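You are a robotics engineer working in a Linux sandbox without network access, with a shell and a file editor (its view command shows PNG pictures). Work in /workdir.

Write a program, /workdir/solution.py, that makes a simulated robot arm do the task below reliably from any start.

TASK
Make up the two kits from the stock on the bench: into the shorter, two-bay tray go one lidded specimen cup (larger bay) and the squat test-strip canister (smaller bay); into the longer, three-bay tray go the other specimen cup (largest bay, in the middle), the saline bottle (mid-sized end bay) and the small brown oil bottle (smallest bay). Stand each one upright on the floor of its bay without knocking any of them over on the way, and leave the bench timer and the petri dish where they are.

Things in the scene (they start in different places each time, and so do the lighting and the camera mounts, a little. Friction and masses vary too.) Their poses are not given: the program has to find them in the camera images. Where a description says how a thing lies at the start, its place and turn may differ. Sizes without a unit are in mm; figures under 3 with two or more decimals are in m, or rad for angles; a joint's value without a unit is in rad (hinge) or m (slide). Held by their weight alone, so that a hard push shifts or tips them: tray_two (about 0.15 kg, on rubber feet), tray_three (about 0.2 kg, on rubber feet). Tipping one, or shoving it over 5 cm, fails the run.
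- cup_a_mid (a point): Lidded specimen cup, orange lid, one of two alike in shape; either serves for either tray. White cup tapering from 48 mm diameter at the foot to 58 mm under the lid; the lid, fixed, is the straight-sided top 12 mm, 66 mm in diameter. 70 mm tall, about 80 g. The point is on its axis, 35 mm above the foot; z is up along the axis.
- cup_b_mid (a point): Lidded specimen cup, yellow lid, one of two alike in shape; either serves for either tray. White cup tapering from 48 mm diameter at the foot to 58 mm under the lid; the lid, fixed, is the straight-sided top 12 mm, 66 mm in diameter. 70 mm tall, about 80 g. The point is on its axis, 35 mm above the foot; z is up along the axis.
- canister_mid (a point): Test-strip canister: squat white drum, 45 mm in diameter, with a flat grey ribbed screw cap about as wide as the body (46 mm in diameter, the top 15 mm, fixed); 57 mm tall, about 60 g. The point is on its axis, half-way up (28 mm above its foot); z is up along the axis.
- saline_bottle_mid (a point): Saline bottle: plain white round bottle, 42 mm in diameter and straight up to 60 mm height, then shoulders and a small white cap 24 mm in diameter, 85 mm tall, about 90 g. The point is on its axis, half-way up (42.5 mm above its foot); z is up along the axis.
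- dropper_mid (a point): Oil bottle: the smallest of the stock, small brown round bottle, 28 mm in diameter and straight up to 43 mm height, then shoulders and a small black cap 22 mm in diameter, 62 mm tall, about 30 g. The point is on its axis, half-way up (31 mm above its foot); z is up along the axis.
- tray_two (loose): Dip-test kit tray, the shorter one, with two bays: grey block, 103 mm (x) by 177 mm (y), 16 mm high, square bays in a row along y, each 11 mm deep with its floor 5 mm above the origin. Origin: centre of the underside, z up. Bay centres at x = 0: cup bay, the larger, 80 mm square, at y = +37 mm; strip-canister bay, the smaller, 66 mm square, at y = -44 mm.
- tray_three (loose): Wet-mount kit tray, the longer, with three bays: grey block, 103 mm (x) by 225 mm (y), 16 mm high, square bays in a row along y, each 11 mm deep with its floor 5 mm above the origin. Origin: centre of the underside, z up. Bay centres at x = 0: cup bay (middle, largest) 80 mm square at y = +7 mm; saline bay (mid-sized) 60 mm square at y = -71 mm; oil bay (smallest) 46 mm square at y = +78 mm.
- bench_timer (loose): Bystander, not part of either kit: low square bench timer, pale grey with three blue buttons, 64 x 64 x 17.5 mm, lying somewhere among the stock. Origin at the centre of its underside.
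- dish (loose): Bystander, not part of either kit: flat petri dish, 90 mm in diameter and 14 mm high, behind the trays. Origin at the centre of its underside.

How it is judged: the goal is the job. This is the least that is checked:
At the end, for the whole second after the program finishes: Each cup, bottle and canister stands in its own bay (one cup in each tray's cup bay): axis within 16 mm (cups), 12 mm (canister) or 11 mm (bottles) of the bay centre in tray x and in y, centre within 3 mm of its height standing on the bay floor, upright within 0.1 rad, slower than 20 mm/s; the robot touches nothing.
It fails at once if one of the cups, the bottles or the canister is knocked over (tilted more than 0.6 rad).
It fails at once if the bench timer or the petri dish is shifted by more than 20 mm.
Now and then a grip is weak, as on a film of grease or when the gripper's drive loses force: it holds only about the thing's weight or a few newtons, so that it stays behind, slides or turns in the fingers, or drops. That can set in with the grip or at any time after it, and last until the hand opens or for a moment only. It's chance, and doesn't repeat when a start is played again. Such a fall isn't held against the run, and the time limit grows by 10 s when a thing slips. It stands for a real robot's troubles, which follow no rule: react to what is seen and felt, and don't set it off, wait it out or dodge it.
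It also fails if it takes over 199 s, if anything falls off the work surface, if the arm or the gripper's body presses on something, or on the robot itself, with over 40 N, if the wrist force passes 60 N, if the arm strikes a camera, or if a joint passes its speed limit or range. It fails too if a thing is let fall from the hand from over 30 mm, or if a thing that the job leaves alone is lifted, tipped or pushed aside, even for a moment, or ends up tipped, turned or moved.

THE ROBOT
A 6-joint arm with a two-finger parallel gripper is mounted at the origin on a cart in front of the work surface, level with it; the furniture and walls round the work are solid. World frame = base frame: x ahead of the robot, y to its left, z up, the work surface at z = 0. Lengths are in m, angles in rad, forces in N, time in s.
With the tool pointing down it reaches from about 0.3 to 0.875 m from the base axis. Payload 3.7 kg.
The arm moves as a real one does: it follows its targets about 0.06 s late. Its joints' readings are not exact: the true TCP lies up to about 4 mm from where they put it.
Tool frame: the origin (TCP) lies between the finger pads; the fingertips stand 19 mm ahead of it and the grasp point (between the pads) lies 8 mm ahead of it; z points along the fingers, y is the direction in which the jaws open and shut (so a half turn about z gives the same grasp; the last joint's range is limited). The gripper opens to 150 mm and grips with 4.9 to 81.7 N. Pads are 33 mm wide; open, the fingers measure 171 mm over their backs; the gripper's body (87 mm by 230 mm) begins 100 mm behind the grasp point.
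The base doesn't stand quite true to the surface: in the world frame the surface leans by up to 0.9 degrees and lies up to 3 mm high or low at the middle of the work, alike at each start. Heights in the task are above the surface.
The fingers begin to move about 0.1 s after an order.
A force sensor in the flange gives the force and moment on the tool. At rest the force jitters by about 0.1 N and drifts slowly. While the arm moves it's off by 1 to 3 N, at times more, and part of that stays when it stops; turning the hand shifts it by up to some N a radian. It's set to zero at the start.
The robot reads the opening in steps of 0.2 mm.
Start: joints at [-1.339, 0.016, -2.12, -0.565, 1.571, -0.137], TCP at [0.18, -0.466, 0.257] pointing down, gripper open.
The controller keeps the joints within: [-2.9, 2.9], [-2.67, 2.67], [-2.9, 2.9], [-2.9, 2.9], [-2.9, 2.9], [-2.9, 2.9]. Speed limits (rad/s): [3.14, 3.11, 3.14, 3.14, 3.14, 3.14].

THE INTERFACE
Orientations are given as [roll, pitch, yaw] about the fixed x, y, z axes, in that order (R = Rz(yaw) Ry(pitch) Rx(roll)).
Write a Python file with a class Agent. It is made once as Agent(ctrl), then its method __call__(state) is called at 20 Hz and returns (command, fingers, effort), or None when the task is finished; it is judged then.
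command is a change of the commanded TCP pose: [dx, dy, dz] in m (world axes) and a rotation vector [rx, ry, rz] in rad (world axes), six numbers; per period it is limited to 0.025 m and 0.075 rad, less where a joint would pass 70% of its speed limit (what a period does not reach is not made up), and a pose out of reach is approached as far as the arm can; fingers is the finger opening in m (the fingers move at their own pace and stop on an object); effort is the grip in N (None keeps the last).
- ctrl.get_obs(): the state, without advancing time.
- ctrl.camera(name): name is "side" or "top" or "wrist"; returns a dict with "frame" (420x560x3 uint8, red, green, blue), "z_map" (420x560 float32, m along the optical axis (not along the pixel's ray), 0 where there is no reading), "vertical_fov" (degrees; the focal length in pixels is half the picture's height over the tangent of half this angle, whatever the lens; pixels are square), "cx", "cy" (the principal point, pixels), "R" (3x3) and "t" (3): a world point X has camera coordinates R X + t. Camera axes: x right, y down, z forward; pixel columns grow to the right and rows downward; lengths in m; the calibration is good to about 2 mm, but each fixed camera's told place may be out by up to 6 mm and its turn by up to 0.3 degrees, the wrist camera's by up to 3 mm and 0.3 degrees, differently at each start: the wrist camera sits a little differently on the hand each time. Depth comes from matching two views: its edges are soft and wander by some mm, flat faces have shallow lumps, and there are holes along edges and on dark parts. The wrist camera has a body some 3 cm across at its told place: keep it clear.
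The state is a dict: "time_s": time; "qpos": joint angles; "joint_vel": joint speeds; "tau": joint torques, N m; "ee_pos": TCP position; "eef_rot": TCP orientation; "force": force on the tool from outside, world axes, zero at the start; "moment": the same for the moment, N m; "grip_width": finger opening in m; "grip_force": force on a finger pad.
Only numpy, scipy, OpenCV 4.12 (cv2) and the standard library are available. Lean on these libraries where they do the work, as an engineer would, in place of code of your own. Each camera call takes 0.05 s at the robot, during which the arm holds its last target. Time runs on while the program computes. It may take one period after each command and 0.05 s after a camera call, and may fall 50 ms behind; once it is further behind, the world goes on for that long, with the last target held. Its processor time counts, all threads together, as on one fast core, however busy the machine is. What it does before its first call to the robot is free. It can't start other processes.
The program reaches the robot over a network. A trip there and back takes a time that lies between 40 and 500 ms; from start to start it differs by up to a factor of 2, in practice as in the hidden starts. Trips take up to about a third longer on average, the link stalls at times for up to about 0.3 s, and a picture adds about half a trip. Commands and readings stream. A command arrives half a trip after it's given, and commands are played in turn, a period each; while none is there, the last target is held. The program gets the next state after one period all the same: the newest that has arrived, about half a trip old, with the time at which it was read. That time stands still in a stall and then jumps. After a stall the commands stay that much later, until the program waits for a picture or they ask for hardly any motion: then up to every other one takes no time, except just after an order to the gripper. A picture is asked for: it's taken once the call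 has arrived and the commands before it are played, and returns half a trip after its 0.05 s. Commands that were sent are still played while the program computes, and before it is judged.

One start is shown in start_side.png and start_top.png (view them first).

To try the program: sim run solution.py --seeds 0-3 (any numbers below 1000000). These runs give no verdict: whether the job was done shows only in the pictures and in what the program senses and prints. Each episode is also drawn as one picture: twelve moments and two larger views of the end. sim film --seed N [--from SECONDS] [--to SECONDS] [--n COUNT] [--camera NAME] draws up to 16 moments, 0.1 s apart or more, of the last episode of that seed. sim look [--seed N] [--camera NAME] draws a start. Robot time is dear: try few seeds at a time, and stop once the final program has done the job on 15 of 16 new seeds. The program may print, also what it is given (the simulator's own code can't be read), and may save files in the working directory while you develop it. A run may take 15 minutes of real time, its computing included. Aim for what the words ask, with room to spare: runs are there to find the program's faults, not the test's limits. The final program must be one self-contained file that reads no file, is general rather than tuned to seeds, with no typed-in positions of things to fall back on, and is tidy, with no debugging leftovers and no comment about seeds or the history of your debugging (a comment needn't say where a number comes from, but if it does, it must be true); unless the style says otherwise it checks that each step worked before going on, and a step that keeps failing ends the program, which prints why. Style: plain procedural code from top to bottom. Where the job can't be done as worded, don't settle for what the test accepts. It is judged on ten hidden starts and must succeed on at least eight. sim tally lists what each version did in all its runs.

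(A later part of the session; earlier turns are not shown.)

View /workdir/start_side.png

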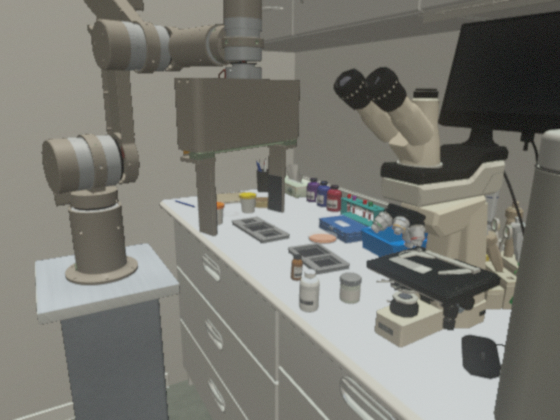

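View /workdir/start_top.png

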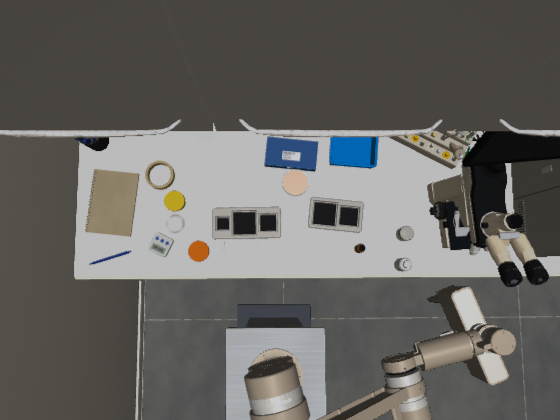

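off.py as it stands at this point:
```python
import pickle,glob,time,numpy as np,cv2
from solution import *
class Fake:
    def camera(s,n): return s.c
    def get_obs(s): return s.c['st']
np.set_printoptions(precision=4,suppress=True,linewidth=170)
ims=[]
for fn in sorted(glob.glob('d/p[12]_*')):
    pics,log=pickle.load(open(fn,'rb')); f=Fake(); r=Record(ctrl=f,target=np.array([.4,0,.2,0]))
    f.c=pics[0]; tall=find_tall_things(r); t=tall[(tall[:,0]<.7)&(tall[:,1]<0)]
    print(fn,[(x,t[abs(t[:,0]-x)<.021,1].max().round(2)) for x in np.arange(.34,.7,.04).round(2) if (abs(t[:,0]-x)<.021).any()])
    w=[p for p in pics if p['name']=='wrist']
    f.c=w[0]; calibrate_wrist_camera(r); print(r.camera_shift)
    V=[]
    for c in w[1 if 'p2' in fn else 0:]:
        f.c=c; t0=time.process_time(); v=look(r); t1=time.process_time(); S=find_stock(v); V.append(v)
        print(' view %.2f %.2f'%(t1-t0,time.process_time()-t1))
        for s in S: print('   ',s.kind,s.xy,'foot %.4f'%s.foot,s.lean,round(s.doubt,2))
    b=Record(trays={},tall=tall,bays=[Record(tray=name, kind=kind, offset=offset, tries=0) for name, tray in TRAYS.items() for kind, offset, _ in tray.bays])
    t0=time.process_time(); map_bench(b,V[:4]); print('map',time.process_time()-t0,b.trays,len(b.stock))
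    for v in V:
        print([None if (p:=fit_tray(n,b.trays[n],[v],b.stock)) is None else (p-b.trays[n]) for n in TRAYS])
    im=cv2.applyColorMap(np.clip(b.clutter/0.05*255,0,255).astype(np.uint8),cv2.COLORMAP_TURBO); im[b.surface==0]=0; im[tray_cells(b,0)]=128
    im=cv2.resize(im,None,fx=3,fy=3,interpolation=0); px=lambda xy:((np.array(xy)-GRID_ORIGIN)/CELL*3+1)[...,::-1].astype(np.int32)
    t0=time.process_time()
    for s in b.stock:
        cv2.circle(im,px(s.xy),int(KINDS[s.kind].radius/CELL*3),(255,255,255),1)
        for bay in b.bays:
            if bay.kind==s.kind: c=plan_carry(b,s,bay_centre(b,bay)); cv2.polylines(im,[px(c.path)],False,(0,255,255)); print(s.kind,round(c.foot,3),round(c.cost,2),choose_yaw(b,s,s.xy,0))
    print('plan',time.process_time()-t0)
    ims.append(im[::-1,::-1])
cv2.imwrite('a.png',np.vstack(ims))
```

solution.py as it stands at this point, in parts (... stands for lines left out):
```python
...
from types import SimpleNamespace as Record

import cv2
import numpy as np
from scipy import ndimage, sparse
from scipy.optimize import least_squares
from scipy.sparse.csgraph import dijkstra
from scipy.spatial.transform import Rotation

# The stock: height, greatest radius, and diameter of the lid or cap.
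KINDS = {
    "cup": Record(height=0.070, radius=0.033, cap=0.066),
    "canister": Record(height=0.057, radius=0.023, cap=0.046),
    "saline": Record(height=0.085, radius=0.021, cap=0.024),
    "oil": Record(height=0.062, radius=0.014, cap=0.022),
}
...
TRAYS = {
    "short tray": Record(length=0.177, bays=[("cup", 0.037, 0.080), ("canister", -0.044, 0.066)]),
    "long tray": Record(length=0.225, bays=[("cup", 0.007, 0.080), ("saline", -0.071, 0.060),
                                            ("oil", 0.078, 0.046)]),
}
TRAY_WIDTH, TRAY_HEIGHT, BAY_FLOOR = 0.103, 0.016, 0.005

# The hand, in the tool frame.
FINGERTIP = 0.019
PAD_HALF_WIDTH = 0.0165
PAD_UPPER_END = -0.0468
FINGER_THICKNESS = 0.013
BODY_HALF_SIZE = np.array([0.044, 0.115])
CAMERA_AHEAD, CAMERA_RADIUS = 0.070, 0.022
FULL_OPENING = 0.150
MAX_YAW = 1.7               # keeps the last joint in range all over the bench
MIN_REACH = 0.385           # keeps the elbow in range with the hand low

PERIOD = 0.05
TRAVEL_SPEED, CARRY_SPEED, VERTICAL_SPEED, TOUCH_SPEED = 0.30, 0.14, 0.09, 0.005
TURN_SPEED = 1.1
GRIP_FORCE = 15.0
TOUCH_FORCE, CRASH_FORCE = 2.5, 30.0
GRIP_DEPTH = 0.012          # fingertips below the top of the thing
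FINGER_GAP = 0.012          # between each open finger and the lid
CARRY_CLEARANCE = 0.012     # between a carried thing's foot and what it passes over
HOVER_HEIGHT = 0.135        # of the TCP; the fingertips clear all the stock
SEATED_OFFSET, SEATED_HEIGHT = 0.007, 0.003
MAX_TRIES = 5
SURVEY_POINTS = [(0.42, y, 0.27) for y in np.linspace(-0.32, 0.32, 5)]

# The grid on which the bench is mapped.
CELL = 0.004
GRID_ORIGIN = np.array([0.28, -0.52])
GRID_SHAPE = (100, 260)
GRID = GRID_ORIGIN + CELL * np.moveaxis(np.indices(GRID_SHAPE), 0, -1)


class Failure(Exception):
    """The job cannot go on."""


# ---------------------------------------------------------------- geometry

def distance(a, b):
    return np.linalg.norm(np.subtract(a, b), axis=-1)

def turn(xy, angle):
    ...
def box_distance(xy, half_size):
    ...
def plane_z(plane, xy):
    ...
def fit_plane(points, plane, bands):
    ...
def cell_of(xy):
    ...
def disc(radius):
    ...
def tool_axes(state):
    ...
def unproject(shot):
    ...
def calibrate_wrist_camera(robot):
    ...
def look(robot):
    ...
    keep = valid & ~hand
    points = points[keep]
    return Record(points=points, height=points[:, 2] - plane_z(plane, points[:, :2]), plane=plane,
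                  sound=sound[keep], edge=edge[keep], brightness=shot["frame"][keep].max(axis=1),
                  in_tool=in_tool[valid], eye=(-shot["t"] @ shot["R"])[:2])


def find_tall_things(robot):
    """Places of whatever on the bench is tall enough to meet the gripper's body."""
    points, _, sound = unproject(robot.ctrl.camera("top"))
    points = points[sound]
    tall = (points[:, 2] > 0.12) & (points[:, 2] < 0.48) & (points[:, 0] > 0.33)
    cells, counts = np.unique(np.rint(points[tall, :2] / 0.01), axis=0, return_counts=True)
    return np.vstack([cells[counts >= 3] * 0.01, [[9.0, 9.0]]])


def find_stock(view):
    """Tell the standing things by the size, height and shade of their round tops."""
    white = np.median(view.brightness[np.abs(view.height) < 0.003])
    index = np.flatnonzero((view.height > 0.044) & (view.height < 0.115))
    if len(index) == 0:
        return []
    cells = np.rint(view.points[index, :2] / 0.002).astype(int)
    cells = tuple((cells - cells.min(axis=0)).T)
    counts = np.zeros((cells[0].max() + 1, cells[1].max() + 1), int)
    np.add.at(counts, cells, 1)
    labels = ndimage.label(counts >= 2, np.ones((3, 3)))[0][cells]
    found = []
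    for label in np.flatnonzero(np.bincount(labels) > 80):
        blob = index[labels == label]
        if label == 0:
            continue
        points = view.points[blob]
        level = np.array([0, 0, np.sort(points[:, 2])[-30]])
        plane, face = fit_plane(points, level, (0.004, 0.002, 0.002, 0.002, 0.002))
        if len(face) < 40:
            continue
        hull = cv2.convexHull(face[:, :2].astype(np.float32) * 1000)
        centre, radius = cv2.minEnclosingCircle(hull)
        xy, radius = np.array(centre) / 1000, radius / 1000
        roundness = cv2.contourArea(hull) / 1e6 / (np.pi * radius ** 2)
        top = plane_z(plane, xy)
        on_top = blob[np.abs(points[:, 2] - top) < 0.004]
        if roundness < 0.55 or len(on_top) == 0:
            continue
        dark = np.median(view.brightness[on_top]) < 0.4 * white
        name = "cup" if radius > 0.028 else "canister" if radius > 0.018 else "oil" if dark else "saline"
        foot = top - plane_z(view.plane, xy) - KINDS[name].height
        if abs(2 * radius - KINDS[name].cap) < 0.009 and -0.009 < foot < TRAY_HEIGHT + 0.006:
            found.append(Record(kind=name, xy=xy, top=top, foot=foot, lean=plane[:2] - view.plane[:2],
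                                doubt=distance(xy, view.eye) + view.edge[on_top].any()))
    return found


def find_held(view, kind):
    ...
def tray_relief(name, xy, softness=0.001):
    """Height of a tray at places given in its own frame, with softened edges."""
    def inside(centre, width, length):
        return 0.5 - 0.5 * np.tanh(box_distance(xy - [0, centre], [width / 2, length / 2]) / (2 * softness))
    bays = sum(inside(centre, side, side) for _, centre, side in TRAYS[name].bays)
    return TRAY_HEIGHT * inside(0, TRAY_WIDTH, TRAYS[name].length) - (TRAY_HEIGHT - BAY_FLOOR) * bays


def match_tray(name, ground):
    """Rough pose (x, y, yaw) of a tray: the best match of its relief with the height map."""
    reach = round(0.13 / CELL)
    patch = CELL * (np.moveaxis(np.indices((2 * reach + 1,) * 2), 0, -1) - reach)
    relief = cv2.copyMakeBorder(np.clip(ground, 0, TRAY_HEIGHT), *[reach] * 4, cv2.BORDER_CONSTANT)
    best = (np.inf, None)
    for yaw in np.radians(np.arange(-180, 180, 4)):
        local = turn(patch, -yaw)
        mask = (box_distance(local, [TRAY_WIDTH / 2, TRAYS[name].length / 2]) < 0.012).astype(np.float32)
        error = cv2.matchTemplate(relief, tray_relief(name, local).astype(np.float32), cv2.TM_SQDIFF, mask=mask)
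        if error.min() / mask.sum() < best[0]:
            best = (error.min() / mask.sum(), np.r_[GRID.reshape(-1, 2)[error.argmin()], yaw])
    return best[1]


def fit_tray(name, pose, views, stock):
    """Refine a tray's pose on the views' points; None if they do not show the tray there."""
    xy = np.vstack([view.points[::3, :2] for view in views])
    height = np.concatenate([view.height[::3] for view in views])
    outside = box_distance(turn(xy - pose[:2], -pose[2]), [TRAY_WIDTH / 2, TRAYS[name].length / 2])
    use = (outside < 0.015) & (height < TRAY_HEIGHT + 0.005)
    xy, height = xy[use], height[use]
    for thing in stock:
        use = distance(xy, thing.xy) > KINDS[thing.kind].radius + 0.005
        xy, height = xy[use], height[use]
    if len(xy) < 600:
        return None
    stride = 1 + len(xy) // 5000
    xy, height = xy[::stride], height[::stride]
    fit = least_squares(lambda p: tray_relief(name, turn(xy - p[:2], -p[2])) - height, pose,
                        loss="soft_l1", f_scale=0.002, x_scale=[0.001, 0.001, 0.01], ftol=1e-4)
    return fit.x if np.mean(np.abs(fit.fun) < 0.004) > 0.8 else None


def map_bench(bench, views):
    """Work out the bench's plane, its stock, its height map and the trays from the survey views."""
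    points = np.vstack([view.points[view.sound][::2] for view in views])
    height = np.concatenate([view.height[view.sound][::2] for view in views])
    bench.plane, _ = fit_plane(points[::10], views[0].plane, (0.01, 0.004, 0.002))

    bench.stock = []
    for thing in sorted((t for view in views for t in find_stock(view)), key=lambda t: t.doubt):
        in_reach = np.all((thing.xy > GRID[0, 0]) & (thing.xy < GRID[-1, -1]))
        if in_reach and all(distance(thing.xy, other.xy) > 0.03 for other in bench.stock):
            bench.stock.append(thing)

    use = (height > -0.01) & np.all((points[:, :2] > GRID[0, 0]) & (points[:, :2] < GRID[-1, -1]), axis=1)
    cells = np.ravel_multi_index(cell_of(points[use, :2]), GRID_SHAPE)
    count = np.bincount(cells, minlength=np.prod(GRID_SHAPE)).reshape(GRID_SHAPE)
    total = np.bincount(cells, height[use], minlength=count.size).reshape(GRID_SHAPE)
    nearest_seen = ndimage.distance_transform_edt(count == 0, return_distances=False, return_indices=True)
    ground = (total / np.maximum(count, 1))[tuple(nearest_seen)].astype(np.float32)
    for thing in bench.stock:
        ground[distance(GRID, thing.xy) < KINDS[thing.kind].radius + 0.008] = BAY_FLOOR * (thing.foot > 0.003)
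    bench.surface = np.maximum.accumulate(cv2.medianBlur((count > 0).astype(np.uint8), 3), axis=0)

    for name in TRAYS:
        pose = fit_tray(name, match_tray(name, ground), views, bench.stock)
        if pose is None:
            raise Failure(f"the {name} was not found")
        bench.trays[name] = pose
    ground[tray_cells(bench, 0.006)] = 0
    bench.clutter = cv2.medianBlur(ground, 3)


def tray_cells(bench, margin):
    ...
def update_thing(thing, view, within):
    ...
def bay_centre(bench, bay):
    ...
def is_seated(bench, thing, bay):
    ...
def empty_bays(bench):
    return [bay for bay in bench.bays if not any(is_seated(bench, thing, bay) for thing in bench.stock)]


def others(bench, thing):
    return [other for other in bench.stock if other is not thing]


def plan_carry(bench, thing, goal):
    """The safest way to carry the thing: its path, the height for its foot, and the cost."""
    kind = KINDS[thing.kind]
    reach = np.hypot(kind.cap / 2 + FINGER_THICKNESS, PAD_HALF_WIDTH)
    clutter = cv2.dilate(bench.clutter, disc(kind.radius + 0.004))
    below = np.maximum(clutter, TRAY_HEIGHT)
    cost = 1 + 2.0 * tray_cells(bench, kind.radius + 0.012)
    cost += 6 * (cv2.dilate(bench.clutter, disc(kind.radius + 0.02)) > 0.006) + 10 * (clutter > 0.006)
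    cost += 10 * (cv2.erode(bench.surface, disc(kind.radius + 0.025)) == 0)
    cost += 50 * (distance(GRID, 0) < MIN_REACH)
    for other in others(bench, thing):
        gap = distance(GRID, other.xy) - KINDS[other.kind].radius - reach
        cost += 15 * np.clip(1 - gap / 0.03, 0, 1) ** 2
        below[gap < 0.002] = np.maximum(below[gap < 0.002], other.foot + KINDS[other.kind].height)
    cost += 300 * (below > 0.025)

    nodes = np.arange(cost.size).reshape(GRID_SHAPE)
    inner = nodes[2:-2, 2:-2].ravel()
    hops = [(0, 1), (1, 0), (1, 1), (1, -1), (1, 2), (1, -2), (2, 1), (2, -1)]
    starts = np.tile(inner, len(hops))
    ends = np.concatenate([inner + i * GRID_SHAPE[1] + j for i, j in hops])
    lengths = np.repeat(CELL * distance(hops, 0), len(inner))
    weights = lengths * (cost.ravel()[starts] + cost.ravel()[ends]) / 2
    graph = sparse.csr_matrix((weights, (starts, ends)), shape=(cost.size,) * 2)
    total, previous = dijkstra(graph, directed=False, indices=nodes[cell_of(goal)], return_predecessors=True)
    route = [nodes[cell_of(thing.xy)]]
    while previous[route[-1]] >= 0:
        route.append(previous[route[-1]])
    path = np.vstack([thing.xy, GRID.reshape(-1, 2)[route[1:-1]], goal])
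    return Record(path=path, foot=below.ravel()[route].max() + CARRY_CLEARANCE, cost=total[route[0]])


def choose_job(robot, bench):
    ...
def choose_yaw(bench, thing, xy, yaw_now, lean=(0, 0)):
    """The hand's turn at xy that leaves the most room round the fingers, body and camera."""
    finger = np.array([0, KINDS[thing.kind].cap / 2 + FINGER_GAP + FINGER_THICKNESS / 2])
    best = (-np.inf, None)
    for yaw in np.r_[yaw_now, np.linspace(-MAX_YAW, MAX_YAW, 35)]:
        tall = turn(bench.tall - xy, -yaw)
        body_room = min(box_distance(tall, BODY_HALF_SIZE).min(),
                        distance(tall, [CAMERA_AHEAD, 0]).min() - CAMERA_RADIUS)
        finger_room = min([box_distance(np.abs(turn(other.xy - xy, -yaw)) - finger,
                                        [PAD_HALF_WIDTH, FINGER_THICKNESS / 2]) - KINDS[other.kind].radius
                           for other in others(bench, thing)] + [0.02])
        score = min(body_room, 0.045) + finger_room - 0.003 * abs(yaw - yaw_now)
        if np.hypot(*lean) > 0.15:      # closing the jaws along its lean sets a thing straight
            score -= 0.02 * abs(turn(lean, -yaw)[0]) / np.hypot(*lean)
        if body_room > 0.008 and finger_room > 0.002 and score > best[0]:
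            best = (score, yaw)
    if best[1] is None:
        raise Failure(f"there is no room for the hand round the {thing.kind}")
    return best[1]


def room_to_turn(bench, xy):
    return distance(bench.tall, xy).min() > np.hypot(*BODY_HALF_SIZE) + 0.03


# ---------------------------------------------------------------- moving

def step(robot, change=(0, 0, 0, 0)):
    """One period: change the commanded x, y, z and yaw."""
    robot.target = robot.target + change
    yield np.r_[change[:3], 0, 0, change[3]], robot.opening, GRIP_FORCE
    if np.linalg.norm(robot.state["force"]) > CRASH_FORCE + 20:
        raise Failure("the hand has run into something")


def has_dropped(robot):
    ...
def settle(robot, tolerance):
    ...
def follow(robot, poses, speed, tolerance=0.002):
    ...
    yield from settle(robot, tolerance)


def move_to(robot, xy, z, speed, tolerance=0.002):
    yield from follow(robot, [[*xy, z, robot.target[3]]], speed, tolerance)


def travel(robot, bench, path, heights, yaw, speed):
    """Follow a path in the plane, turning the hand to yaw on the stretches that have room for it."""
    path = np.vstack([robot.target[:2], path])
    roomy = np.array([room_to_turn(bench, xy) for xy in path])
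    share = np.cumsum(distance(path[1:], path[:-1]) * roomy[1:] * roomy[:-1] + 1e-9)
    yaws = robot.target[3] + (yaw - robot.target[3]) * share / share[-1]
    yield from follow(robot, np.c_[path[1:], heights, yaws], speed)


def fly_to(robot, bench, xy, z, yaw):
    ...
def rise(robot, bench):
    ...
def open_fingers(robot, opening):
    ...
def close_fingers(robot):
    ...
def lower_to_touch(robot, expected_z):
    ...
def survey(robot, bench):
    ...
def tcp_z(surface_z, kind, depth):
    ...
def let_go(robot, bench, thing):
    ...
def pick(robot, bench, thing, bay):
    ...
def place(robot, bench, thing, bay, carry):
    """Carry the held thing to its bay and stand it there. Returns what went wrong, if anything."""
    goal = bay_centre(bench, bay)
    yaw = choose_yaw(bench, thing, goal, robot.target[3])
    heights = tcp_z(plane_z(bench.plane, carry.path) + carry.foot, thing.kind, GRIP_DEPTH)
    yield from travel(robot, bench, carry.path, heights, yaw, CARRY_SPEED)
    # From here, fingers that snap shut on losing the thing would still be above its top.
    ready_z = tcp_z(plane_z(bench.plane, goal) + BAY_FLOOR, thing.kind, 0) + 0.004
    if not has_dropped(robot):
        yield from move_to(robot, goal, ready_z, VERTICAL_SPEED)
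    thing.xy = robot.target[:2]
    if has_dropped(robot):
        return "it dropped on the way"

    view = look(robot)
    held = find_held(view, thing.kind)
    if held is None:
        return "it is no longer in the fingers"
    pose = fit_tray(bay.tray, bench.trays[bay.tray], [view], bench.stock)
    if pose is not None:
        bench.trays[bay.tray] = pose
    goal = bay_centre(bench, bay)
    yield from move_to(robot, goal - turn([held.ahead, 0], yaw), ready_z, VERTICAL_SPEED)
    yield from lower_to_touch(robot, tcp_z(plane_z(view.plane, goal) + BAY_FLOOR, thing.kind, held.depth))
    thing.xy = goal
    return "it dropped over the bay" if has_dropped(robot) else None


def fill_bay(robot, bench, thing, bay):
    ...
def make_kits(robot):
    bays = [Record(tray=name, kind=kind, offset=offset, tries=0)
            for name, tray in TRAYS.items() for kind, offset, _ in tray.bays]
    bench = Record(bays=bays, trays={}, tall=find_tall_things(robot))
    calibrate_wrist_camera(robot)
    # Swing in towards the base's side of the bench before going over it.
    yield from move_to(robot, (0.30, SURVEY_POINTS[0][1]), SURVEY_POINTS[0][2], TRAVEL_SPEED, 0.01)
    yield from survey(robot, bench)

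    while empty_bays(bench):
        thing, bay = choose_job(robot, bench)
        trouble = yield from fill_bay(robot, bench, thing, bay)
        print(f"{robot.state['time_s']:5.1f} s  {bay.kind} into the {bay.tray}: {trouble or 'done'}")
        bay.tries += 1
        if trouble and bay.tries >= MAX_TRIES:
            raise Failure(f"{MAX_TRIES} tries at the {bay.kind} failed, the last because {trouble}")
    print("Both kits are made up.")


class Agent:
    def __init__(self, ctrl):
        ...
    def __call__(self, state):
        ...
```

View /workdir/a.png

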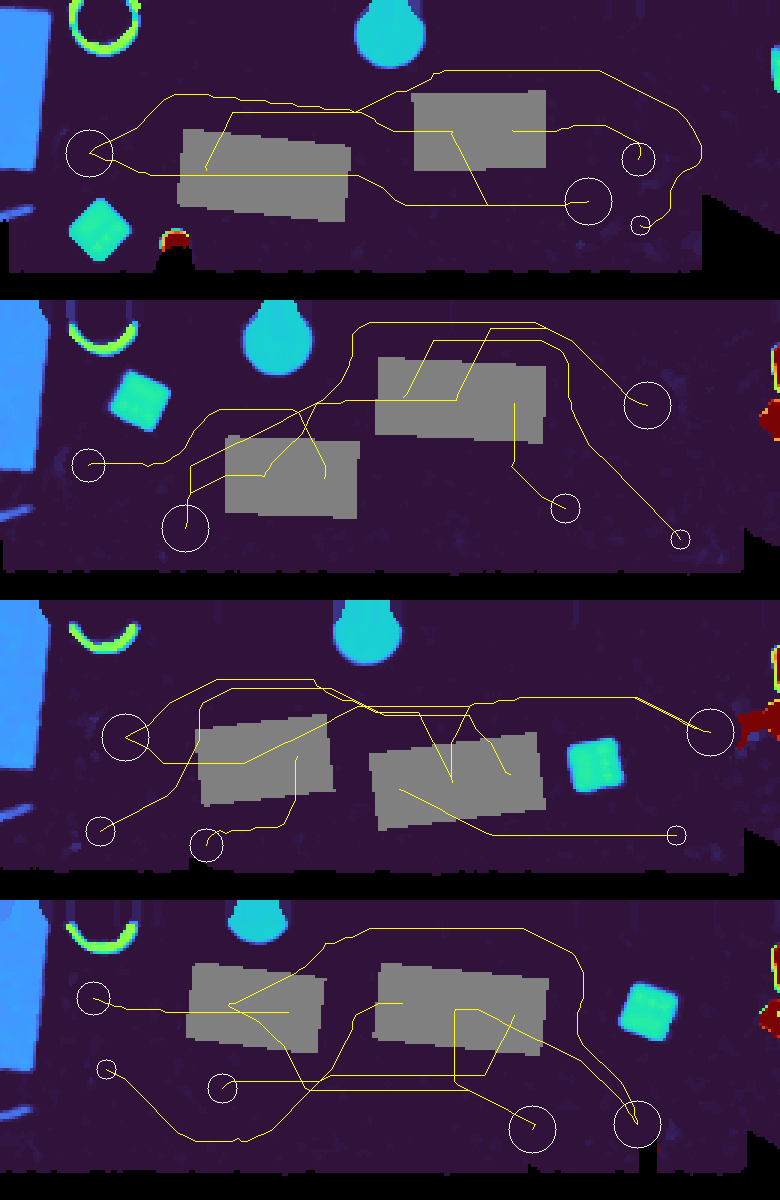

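```bash
cd /workdir; cat > m4.py <<'E'
import pickle,glob,numpy as np,cv2
from solution import unproject
P=[]
for fn in glob.glob('d/p[12]_*'):
    for c in pickle.load(open(fn,'rb'))[0][:1]:
        p,v,s=unproject(c); P.append(p[s])
for fn in glob.glob('d/p0_*'):
    p,v,s=unproject(pickle.load(open(fn,'rb'))['top']); P.append(p[s])
P=np.vstack(P); P=P[(P[:,1]<-.3)]
print('   ',' '.join('%6.2f'%x for x in np.arange(.32,.76,.04)))
for z in np.arange(.02,.7,.04):
    r=[]
    for x in np.arange(.32,.76,.04):
        k=(abs(P[:,0]-x-.02)<.02)&(abs(P[:,2]-z-.02)<.02); r.append('%6.3f'%np.sort(P[k,1])[-8] if k.sum()>8 else '      ')
    print('%.2f'%z,' '.join(r))
E
python3 m4.py
```

```text
      0.32   0.36   0.40   0.44   0.48   0.52   0.56   0.60   0.64   0.68   0.72
0.02 -0.310 -0.309 -0.320 -0.317 -0.326 -0.318 -0.333 -0.505 -0.301 -0.303 -0.319
0.06 -0.312 -0.302 -0.341 -0.322 -0.330 -0.314 -0.340 -0.512 -0.780 -0.517 -0.456
0.10        -0.538 -0.522 -0.518 -0.498 -0.497 -0.513 -0.516 -0.782 -0.548 -0.561
0.14        -0.557 -0.524 -0.519 -0.518 -0.519 -0.514 -0.521 -0.552 -0.543       
0.18        -0.791 -0.782 -0.544 -0.528 -0.521 -0.517 -0.524 -0.779              
0.22        -0.549 -0.538 -0.527 -0.524 -0.522 -0.519 -0.526 -0.782              
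0.26        -0.560 -0.528 -0.524 -0.520 -0.519 -0.517 -0.519 -0.779              
0.30               -0.526 -0.522 -0.520 -0.516 -0.517 -0.516                     
0.34        -0.535 -0.531 -0.526 -0.556 -0.524 -0.516 -0.514                     
0.38        -0.526 -0.525 -0.541               -0.477 -0.472                     
0.42 -0.523 -0.526 -0.544 -0.545                      -0.471                     
0.46 -0.531               -0.567                      -0.469 -0.634              
0.50                                                  -0.470 -0.473              
0.54                                                  -0.468 -0.471              
0.58                                                  -0.357                     
0.62                                                  -0.301                     
0.66                                           -0.491 -0.300
```

```bash
cd /workdir; python3 - <<'E'
s=open('solution.py').read()
def rep(a,b):
    global s
    assert s.count(a)==1,a
    s=s.replace(a,b)
def between(a,b,new):
    global s
    i=s.index(a); j=s.index(b,i); s=s[:i]+new+s[j:]
rep("from scipy.spatial.transform","from scipy.spatial import KDTree\nfrom scipy.spatial.transform")
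rep("CAMERA_AHEAD, CAMERA_RADIUS = 0.070, 0.022\n","CAMERA_AHEAD, CAMERA_RADIUS = 0.070, 0.022\nWRIST_RADIUS = 0.042\n")
rep("SEATED_OFFSET,","BODY_BAND, WRIST_BAND = (0.12, 0.37), (0.12, 0.56)      # heights they sweep, at or below hovering\nSEATED_OFFSET,")
between("def find_tall_things","def find_stock",'''def find_obstacles(shot, band):
    """Search tree of the places on the bench where something reaches into a band of heights."""
    points, _, sound = unproject(shot)
    points = points[sound]
    inside = (points[:, 2] > band[0]) & (points[:, 2] < band[1]) & (points[:, 0] > 0.33)
    cells, counts = np.unique(np.rint(points[inside, :2] / 0.008), axis=0, return_counts=True)
    return KDTree(cells[counts >= 3] * 0.008)


''')
rep('''    bench = Record(bays=bays, trays={}, tall=find_tall_things(robot))
''','''    overview = robot.ctrl.camera("top")
    bench = Record(bays=bays, trays={}, body_obstacles=find_obstacles(overview, BODY_BAND),
                   wrist_obstacles=find_obstacles(overview, WRIST_BAND))
''')
between("def match_tray","def fit_tray",'''def match_tray(name, ground):
    """Rough pose (x, y, yaw) of a tray: the best match of its relief with the height map."""
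    relief = cv2.blur(np.clip(ground, 0, TRAY_HEIGHT), (3, 3))[::2, ::2]
    patch = 2 * CELL * (np.moveaxis(np.indices((35, 35)), 0, -1) - 17)
    best = (np.inf, None)
    for yaw in np.radians(np.arange(-180, 180, 5)):
        local = turn(patch, -yaw)
        mask = box_distance(local, [TRAY_WIDTH / 2, TRAYS[name].length / 2]) < 0.012
        weight, model = mask / mask.sum(), tray_relief(name, local, 0.003)
        error = (cv2.filter2D(relief ** 2, -1, weight, borderType=cv2.BORDER_CONSTANT)
                 - 2 * cv2.filter2D(relief, -1, weight * model, borderType=cv2.BORDER_CONSTANT)
                 + np.sum(weight * model ** 2))
        if error.min() < best[0]:
            best = (error.min(), np.r_[GRID[::2, ::2].reshape(-1, 2)[error.argmin()], yaw])
    return best[1]


''')
rep('''    bench.surface = np.maximum.accumulate(cv2.medianBlur((count > 0).astype(np.uint8), 3), axis=0)
''','''    seen = cv2.medianBlur((count > 0).astype(np.uint8), 3)
    bench.surface = cv2.morphologyEx(seen, cv2.MORPH_CLOSE, disc(0.05))
''')
rep('''def plan_carry(bench, thing, goal):
    """The safest way to carry the thing: its path, the height for its foot, and the cost."""
''','''def room_to_turn(bench, xy):
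    return bench.wrist_obstacles.query(xy)[0] > np.hypot(*BODY_HALF_SIZE) + 0.03


def body_room(bench, xy, yaw):
    """Clearance of the gripper's body and the camera with the hand at xy."""
    near = bench.body_obstacles.data[bench.body_obstacles.query_ball_point(xy, 0.18)]
    near = turn(near - xy, -yaw)
    return np.minimum(box_distance(near, BODY_HALF_SIZE),
                      distance(near, [CAMERA_AHEAD, 0]) - CAMERA_RADIUS).min(initial=0.05)


def plan_carry(bench, thing, goal):
    """The safest way to carry the thing: its path, the height for its foot, and the cost."""
''')
rep('''    for other in others(bench, thing):
        gap''','''    # Never nearer to tall things than the hand can turn in, or than it is when it grips.
    room = bench.wrist_obstacles.query(GRID)[0]
    cost += 30 * np.clip(1 - room / 0.17, 0, 1) + 1000 * (room < min(0.16, room[cell_of(thing.xy)] - 0.004))
    for other in others(bench, thing):
        gap''')
between("        tall = turn(bench.tall","        finger_room =","        room = body_room(bench, xy, yaw)\n")
rep("score = min(body_room, 0.045) + finger_room","score = room + finger_room")
rep("if body_room > 0.008","if room > 0.008")
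between("def room_to_turn(bench, xy):\n    return distance(","# ---------------------------------------------------------------- moving","")
between("def travel(","def rise(",'''def turn_progress(bench, path):
    """How far along a turn is at each point of a path: all of it falls in the last open stretch."""
    stretch, count = ndimage.label(room_to_turn(bench, path))
    legs = distance(path[1:], path[:-1]) * (stretch[1:] == count) * (stretch[:-1] == count)
    return np.cumsum(legs + 1e-9) / np.sum(legs + 1e-9)


def fly_to(robot, bench, xy, z, yaw):
    """Take the empty hand to a place, by way of open space if it needs that to turn."""
    start = robot.target
    path = np.linspace(start[:2], xy, 41)
    if abs(yaw - start[3]) > 0.05 and not room_to_turn(bench, path).any():
        via = min((p[:2] for p in SURVEY_POINTS if room_to_turn(bench, p[:2])), key=lambda p: distance(p, xy))
        path = np.vstack([np.linspace(start[:2], via, 21), np.linspace(via, xy, 21)])
    rest = start[2:] + np.outer(turn_progress(bench, path), [z, yaw] - start[2:])
    yield from follow(robot, np.c_[path[1:], rest], TRAVEL_SPEED)


''')
rep('''    yield from travel(robot, bench, carry.path, heights, yaw, CARRY_SPEED)
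''','''    yaws = robot.target[3] + (yaw - robot.target[3]) * np.r_[0, turn_progress(bench, carry.path)]
    yield from follow(robot, np.c_[carry.path, heights, yaws], CARRY_SPEED)
''')
rep("WRIST_RADIUS = 0.042\n","")
rep("TOUCH_FORCE, CRASH_FORCE = 2.5, 30.0","TOUCH_FORCE, CRASH_FORCE = 2.5, 50.0"); rep("CRASH_FORCE + 20","CRASH_FORCE")
rep("\n\nclass Failure","\ncv2.setNumThreads(1)\n\n\nclass Failure")
open('solution.py','w').write(s)
o=open('off.py').read()
i=o.index("    f.c=pics[0]; tall"); j=o.index("    w=[p for")
o=o[:i]+o[j:]
o=o.replace("tall=tall,","body_obstacles=find_obstacles(pics[0],BODY_BAND),wrist_obstacles=find_obstacles(pics[0],WRIST_BAND),")
open('off.py','w').write(o)
E
python3 off.py | grep -E "map|plan|^[a-z]+ 0"
cat > tail.py <<'E'


import pickle as _pk
_Base=Agent
class _Ctl:
    def __init__(s,c): s.c=c; s.pics=[]
    def get_obs(s): return s.c.get_obs()
    def camera(s,n):
        c=s.c.camera(n); d=dict(c); d['name']=n; d['st']=s.c.get_obs(); s.pics.append(d); return c
class Agent(_Base):
    def __init__(s,c):
        s.k=_Ctl(c); s.log=[]; _Base.__init__(s,s.k)
    def __call__(s,st):
        try: r=_Base.__call__(s,st)
        except Exception:
            import traceback; print(traceback.format_exc()); r=None
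        s.log.append((st,s.robot.target.copy(),s.robot.opening,s.robot.held_width))
        if r is None:
            tag='%05d'%(int(s.k.pics[0]['frame'].sum())%100000); print('tag',tag)
            _pk.dump((s.k.pics,s.log),open('/workdir/d/r_%s.pkl'%tag,'wb'))
        return r
E
cat solution.py tail.py > dev.py; time sim run dev.py --seeds 3-5
```

```text
map 1.6223607859999998 {'short tray': array([ 0.5034, -0.1212,  0.0176]), 'long tray': array([ 0.4436,  0.166 , -0.1076])} 4
cup 0.028 0.72 0.0
cup 0.028 0.53 0.0
canister 0.028 0.38 -0.20000000000000018
cup 0.028 0.52 -1.2
cup 0.028 0.84 -1.2
oil 0.028 0.93 0.7
plan 0.268041824
map 1.7727626319999992 {'short tray': array([ 0.4417,  0.1295, -0.0412]), 'long tray': array([ 0.5444, -0.0967, -0.0534])} 5
cup 0.028 1.05 0.0
cup 0.028 0.6 0.0
saline 0.028 0.34 0.0
canister 0.028 0.66 0.0
cup 0.028 0.34 0.0
cup 0.028 1.04 0.0
oil 0.028 0.73 -0.40000000000000013
plan 0.42738231999999954
map 1.5125391329999989 {'short tray': array([0.4645, 0.1658, 0.12  ]), 'long tray': array([ 0.4362, -0.0914,  0.1306])} 5
cup 0.028 0.35 0.0
cup 0.028 0.85 0.0
canister 0.028 0.38 0.0
saline 0.028 1.11 0.0
cup 0.028 1.74 1.5999999999999999
cup 0.028 1.37 1.5999999999999999
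oil 0.028 0.7 -0.5
plan 0.34176850800000125
map 1.7757039339999992 {'short tray': array([ 0.534 ,  0.1779, -0.1269]), 'long tray': array([ 0.5324, -0.0962, -0.1009])} 5
oil 0.028 0.65 0.0
saline 0.028 0.62 0.0
canister 0.028 0.59 0.0
cup 0.028 1.17 0.0
cup 0.028 0.69 0.0
cup 0.028 0.78 0.0
cup 0.028 0.41 0.0
plan 0.3630632269999996
seed 3: ran (96.23 s, 2.46 s of it while the program computed)
  peaks (forces smoothed over 0.04 s; joint_speed as a share of its limit): {'wrist_N': 18.78, 'joint_speed': 0.5}
  printed:
     26.3 s  saline into the long tray: done
     42.6 s  canister into the short tray: done
     57.8 s  cup into the short tray: done
     74.1 s  cup into the long tray: done
     94.7 s  oil into the long tray: done
    Both kits are made up.
    tag 45943
seed 4: ran (104.42 s, 2.17 s of it while the program computed)
  peaks (forces smoothed over 0.04 s; joint_speed as a share of its limit): {'wrist_N': 18.95, 'joint_speed': 0.3}
  printed:
     29.4 s  cup into the long tray: done
     46.9 s  canister into the short tray: done
     64.0 s  saline into the long tray: done
     83.3 s  oil into the long tray: done
    102.9 s  cup into the short tray: done
    Both kits are made up.
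    tag 18560
seed 5: ran (97.44 s, 2.05 s of it while the program computed)
  peaks (forces smoothed over 0.04 s; joint_speed as a share of its limit): {'wrist_N': 31.35, 'joint_speed': 0.4}
  printed:
     25.9 s  cup into the short tray: done
     41.2 s  canister into the short tray: done
     59.0 s  oil into the long tray: done
     77.7 s  saline into the long tray: done
     96.0 s  cup into the long tray: done
    Both kits are made up.
    tag 52475
seed 3 drawn, picture: /workdir/pics/film_10_3.png
seed 4 drawn, picture: /workdir/pics/film_10_4.png
seed 5 drawn, picture: /workdir/pics/film_10_5.png
3 run

real	3m5.768s
user	0m0.032s
sys	0m0.015s
```

View /workdir/pics/film_10_5.png

```bash
cd /workdir; cat > an.py <<'E'
import pickle,sys,numpy as np,cv2
from solution import *
np.set_printoptions(precision=4,suppress=True,linewidth=170)
class Fake:
    def camera(s,n): return s.c
    def get_obs(s): return s.c['st']
for tag in sys.argv[1:]:
    pics,log=pickle.load(open('d/r_%s.pkl'%tag,'rb')); print('==',tag)
    f=Fake(); r=Record(ctrl=f); f.c=pics[1]; calibrate_wrist_camera(r)
    V=[]
    for c in pics[2:7]: f.c=c; V.append(look(r))
    b=Record(trays={}); map_bench(b,V); t0=dict(b.trays)
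    bays=[Record(tray=name, kind=kind, offset=offset) for name, tray in TRAYS.items() for kind, offset, _ in tray.bays]
    for c in pics[7:]:
        f.c=c; v=look(r); st=c['st']; w=st['grip_width']
        if st['grip_force']>1:
            k=min(KINDS,key=lambda k:abs(KINDS[k].cap-w)); h=find_held(v,k)
            print('%6.1f held %s w %.4f F %.1f'%(st['time_s'],k,w,st['grip_force']),h and np.array([h.depth,h.ahead]))
        else:
            S=find_stock(v)
            if not S: print('%6.1f nothing'%st['time_s']); continue
            s=min(S,key=lambda s:distance(s.xy,st['ee_pos'][:2])); bay=min(bays,key=lambda x:distance(bay_centre(b,x),s.xy))
            off=None
            if distance(bay_centre(b,bay),s.xy)<.04:
                p=fit_tray(bay.tray,b.trays[bay.tray],[v],S)
                if p is not None: off=turn(s.xy-p[:2],-p[2])-[0,bay.offset],p-t0[bay.tray]
            print('%6.1f see %s'%(st['time_s'],s.kind),s.xy-st['ee_pos'][:2],'foot %.4f'%s.foot,s.lean,off)
    T=np.array([l[0]['time_s'] for l in log]);F=np.array([l[0]['force'] for l in log]);F=F-ndimage.median_filter(F,(61,1))
    L,n=ndimage.label(np.linalg.norm(F,axis=1)>4.5)
    for sl in ndimage.find_objects(L):
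        i=sl[0].start+np.linalg.norm(F[sl],axis=1).argmax(); print('  force %.1f-%.1f'%(T[sl][0],T[sl][-1]),F[i].round(1),'w',round(log[i][0]['grip_width'],4),'z',log[i][0]['ee_pos'][2].round(4))
    q=np.array([l[0]['qpos'] for l in log]);print(abs(q).max(0))
E
python3 an.py 45943 18560 52475
```

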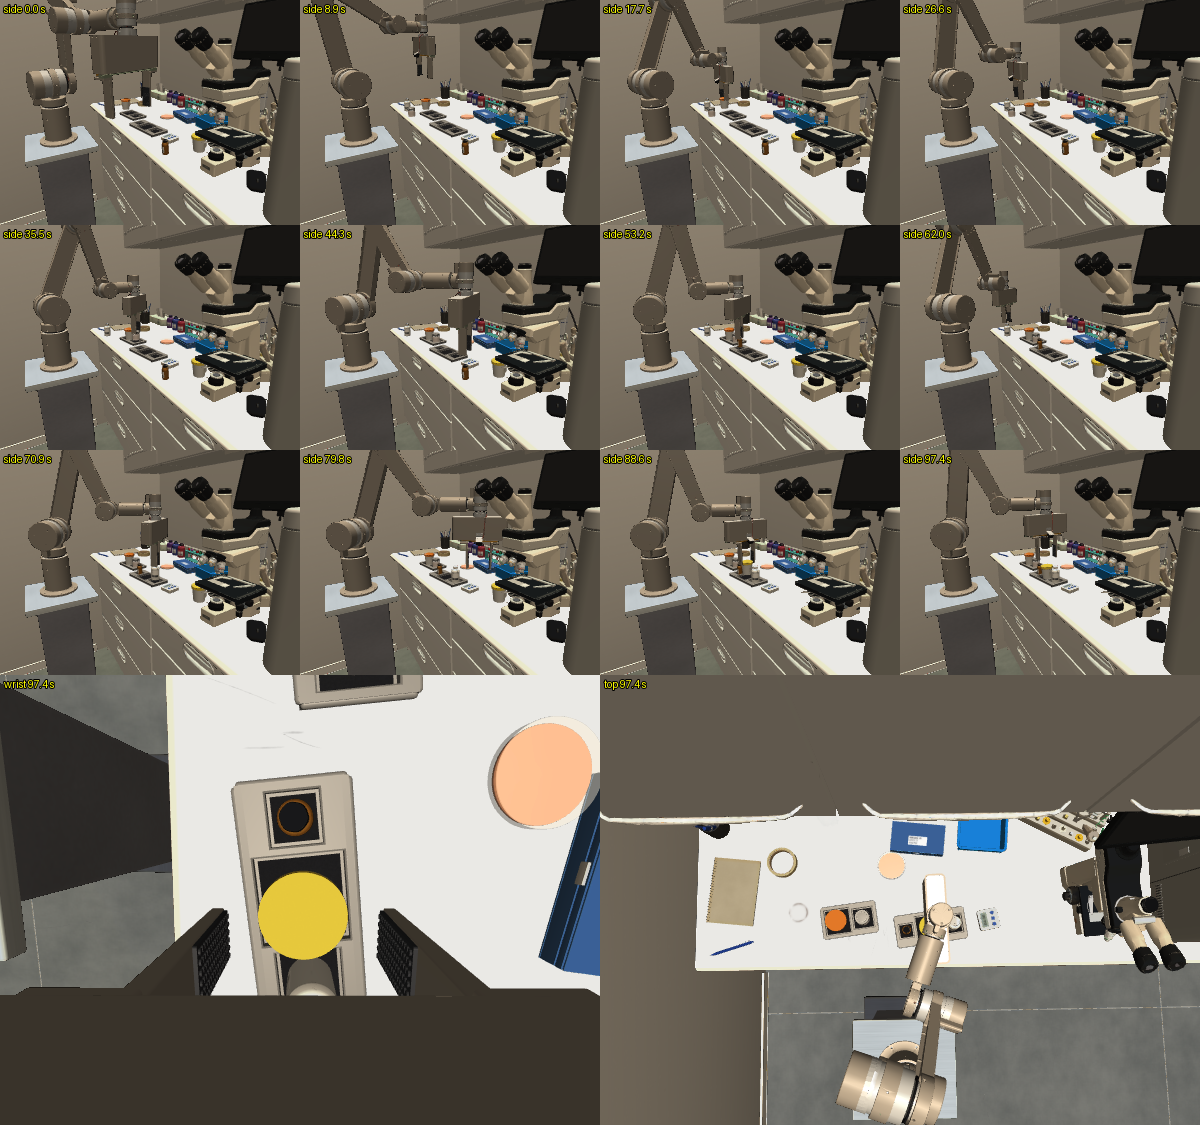

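```text
== 45943
  13.3 see saline [-0.0009 -0.0019] foot -0.0005 [-0.0026 -0.0106] None
  16.5 held oil w 0.0228 F 15.0 [0.0122 0.001 ]
  19.9 held oil w 0.0228 F 15.0 [0.012  0.0009]
  26.3 see saline [0.0003 0.0003] foot 0.0049 [-0.0004 -0.0016] (array([-0.0005, -0.0004]), array([ 0.    , -0.0006, -0.0028]))
  28.9 see canister [-0.0001 -0.0019] foot -0.0008 [-0.0068  0.0032] None
  32.4 held canister w 0.0451 F 15.0 [0.0124 0.0005]
  35.5 held canister w 0.0451 F 15.0 [0.0124 0.0001]
  42.6 see canister [-0.0004  0.0006] foot 0.0046 [-0.0096  0.0061] (array([-0.0006,  0.0002]), array([ 0.0001, -0.0005, -0.0017]))
  44.3 see cup [-0.0003  0.0001] foot 0.0001 [0.0053 0.0117] None
  47.6 held cup w 0.0647 F 15.0 [0.0122 0.001 ]
  51.4 held cup w 0.0647 F 15.0 [0.012 0.001]
  57.8 see cup [0.0004 0.0003] foot 0.0054 [-0.0011  0.013 ] (array([ 0.    , -0.0008]), array([-0.0005, -0.0009, -0.0006]))
  60.5 see cup [0.0002 0.0009] foot 0.0002 [-0.0149  0.0113] None
  63.9 held cup w 0.0644 F 15.0 [0.0123 0.0009]
  67.3 held cup w 0.0644 F 15.0 [0.0123 0.0009]
  74.1 see cup [0.0006 0.0006] foot 0.0055 [-0.0171  0.0122] (array([ 0.0004, -0.0002]), array([-0.0003, -0.0008, -0.0033]))
  76.9 see oil [-0.0016 -0.0018] foot -0.0004 [-0.0506  0.0145] None
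  80.5 held oil w 0.0197 F 15.0 [0.0123 0.0001]
  87.5 held oil w 0.0197 F 15.0 [0.0121 0.0001]
  94.7 see oil [-0.      0.0002] foot 0.0051 [-0.0234 -0.0421] (array([ 0.0003, -0.0001]), array([-0.0007, -0.0016, -0.0045]))
  force 24.4-24.7 [-1.9  0.5 11.7] w 0.0228 z 0.0952
  force 40.1-40.5 [-6.1  3.9 17. ] w 0.0451 z 0.0709
  force 55.6-55.9 [-7.1  3.8 15.8] w 0.0647 z 0.0834
  force 71.8-72.2 [-8.7 -0.  18.2] w 0.0644 z 0.0795
  force 92.3-92.6 [-2.9  0.3 13. ] w 0.0197 z 0.0702
[1.3388 0.62   2.6518 1.3245 1.5726 1.7624]
== 18560
  15.7 see cup [0.     0.0005] foot 0.0005 [-0.0095 -0.0204] None
  19.4 held cup w 0.0647 F 15.0 [0.0122 0.0006]
  22.9 held cup w 0.0647 F 15.0 [0.0121 0.0006]
  29.4 see cup [0.0003 0.0003] foot 0.0058 [-0.0058 -0.0163] (array([-0.0003, -0.0001]), array([-0.0004, -0.0004, -0.0001]))
  32.3 see canister [ 0.0001 -0.0006] foot -0.0051 [ 0.0281 -0.0022] None
  36.1 held canister w 0.0454 F 15.0 [0.0127 0.0011]
  40.0 held canister w 0.0454 F 15.0 [0.0127 0.0011]
  46.9 see canister [0.0007 0.0002] foot 0.0048 [-0.0096  0.0053] (array([-0.0002, -0.0001]), array([-0.0003, -0.0005, -0.0012]))
  48.6 see saline [-0.0002  0.0012] foot -0.0003 [-0.0388  0.011 ] None
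  52.0 held saline w 0.0232 F 15.0 [ 0.0124 -0.0003]
  57.5 held saline w 0.0232 F 15.0 [ 0.0123 -0.0003]
  64.0 see saline [0.0005 0.0008] foot 0.0050 [-0.0211 -0.007 ] (array([0.0004, 0.001 ]), array([-0.0004, -0.0005,  0.0023]))
  67.0 see oil [0.0009 0.0004] foot -0.0003 [0.0236 0.014 ] None
  70.9 held oil w 0.0202 F 15.0 [0.013  0.0009]
  76.2 held oil w 0.0202 F 15.0 [0.0126 0.0011]
  83.3 see oil [-0.0001  0.0008] foot 0.0052 [0.0138 0.0059] (array([-0.0001, -0.0007]), array([-0.    , -0.0013,  0.0071]))
  85.7 see cup [ 0.0001 -0.0006] foot 0.0004 [0.0076 0.0089] None
  89.4 held cup w 0.0638 F 15.0 [0.0124 0.0009]
  96.2 held cup w 0.0638 F 15.0 [0.0121 0.0009]
 102.9 see cup [0.0003 0.0004] foot 0.0057 [0.0108 0.008 ] (array([ 0.0003, -0.0007]), array([-0.0004, -0.0014, -0.0012]))
  force 27.1-27.5 [-4.2  2.6 14.2] w 0.0647 z 0.0834
  force 44.4-44.7 [-4.7 -1.3 14.7] w 0.0454 z 0.0659
  force 61.8-62.1 [-3.1  3.2 13.5] w 0.0232 z 0.0984
  force 80.8-81.1 [-4.9  1.6 15.1] w 0.0202 z 0.0728
  force 100.5-100.9 [-8.6 -1.7 18.2] w 0.0638 z 0.0788
[1.3388 0.7232 2.6161 1.4272 1.572  2.1545]
== 52475
  13.4 see cup [0.0002 0.001 ] foot -0.0042 [-0.009  -0.0217] None
  16.7 held cup w 0.0642 F 15.0 [0.0122 0.0001]
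  19.5 held cup w 0.0642 F 15.0 [0.0122 0.0003]
  25.9 see cup [0.0001 0.0009] foot 0.0056 [-0.0171  0.0029] (array([-0.0001,  0.0004]), array([-0.0008, -0.0002,  0.0001]))
  27.3 see canister [-0.0003 -0.0018] foot -0.0006 [-0.0119 -0.0018] None
  30.9 held canister w 0.0451 F 15.0 [0.0124 0.0004]
  34.2 held canister w 0.0451 F 15.0 [0.0122 0.0004]
  41.2 see canister [0.0001 0.0012] foot 0.0047 [-0.0091  0.0045] (array([0.0002, 0.0012]), array([-0.    ,  0.    , -0.0032]))
  44.0 see oil [-0.0009 -0.002 ] foot -0.0004 [0.0329 0.0281] None
  47.4 held oil w 0.0200 F 15.0 [0.0124 0.0006]
  51.8 held oil w 0.0200 F 15.0 [0.0125 0.0007]
  59.0 see oil [ 0.0006 -0.0002] foot 0.0051 [0.0282 0.026 ] (array([0.0001, 0.0002]), array([-0.0001, -0.0005, -0.0023]))
  61.3 see saline [-0.0002  0.0004] foot -0.0005 [-0.0192  0.027 ] None
  64.5 held oil w 0.0228 F 15.0 [ 0.0121 -0.0008]
  71.2 held oil w 0.0228 F 15.0 [ 0.0121 -0.0008]
  77.7 see saline [-0.0006  0.0007] foot 0.0051 [0.0029 0.027 ] (array([-0.0002,  0.0001]), array([ 0.0008, -0.0001, -0.0029]))
  81.1 see cup [-0.0001 -0.0005] foot 0.0003 [ 0.0162 -0.0147] None
  84.4 held cup w 0.0638 F 14.9 [ 0.0123 -0.0005]
  89.4 held cup w 0.0638 F 14.9 [ 0.0123 -0.0006]
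  96.0 see cup [-0.0001 -0.0003] foot 0.0057 [ 0.0177 -0.0137] (array([-0.0001,  0.0001]), array([ 0.0001, -0.0003, -0.0027]))
  force 23.8-24.0 [-4.  -2.9 12.7] w 0.0642 z 0.079
  force 38.7-39.2 [-14.6  -3.1  28.6] w 0.0454 z 0.0661
  force 56.5-56.9 [-2.3 -0.7 16. ] w 0.02 z 0.0728
  force 75.7-75.9 [-2.7  0.8 13.2] w 0.0228 z 0.0986
  force 93.7-94.0 [-9.9  2.7 23.3] w 0.0638 z 0.0825
[1.3388 0.6517 2.6778 1.5188 1.5716 2.41  ]
```

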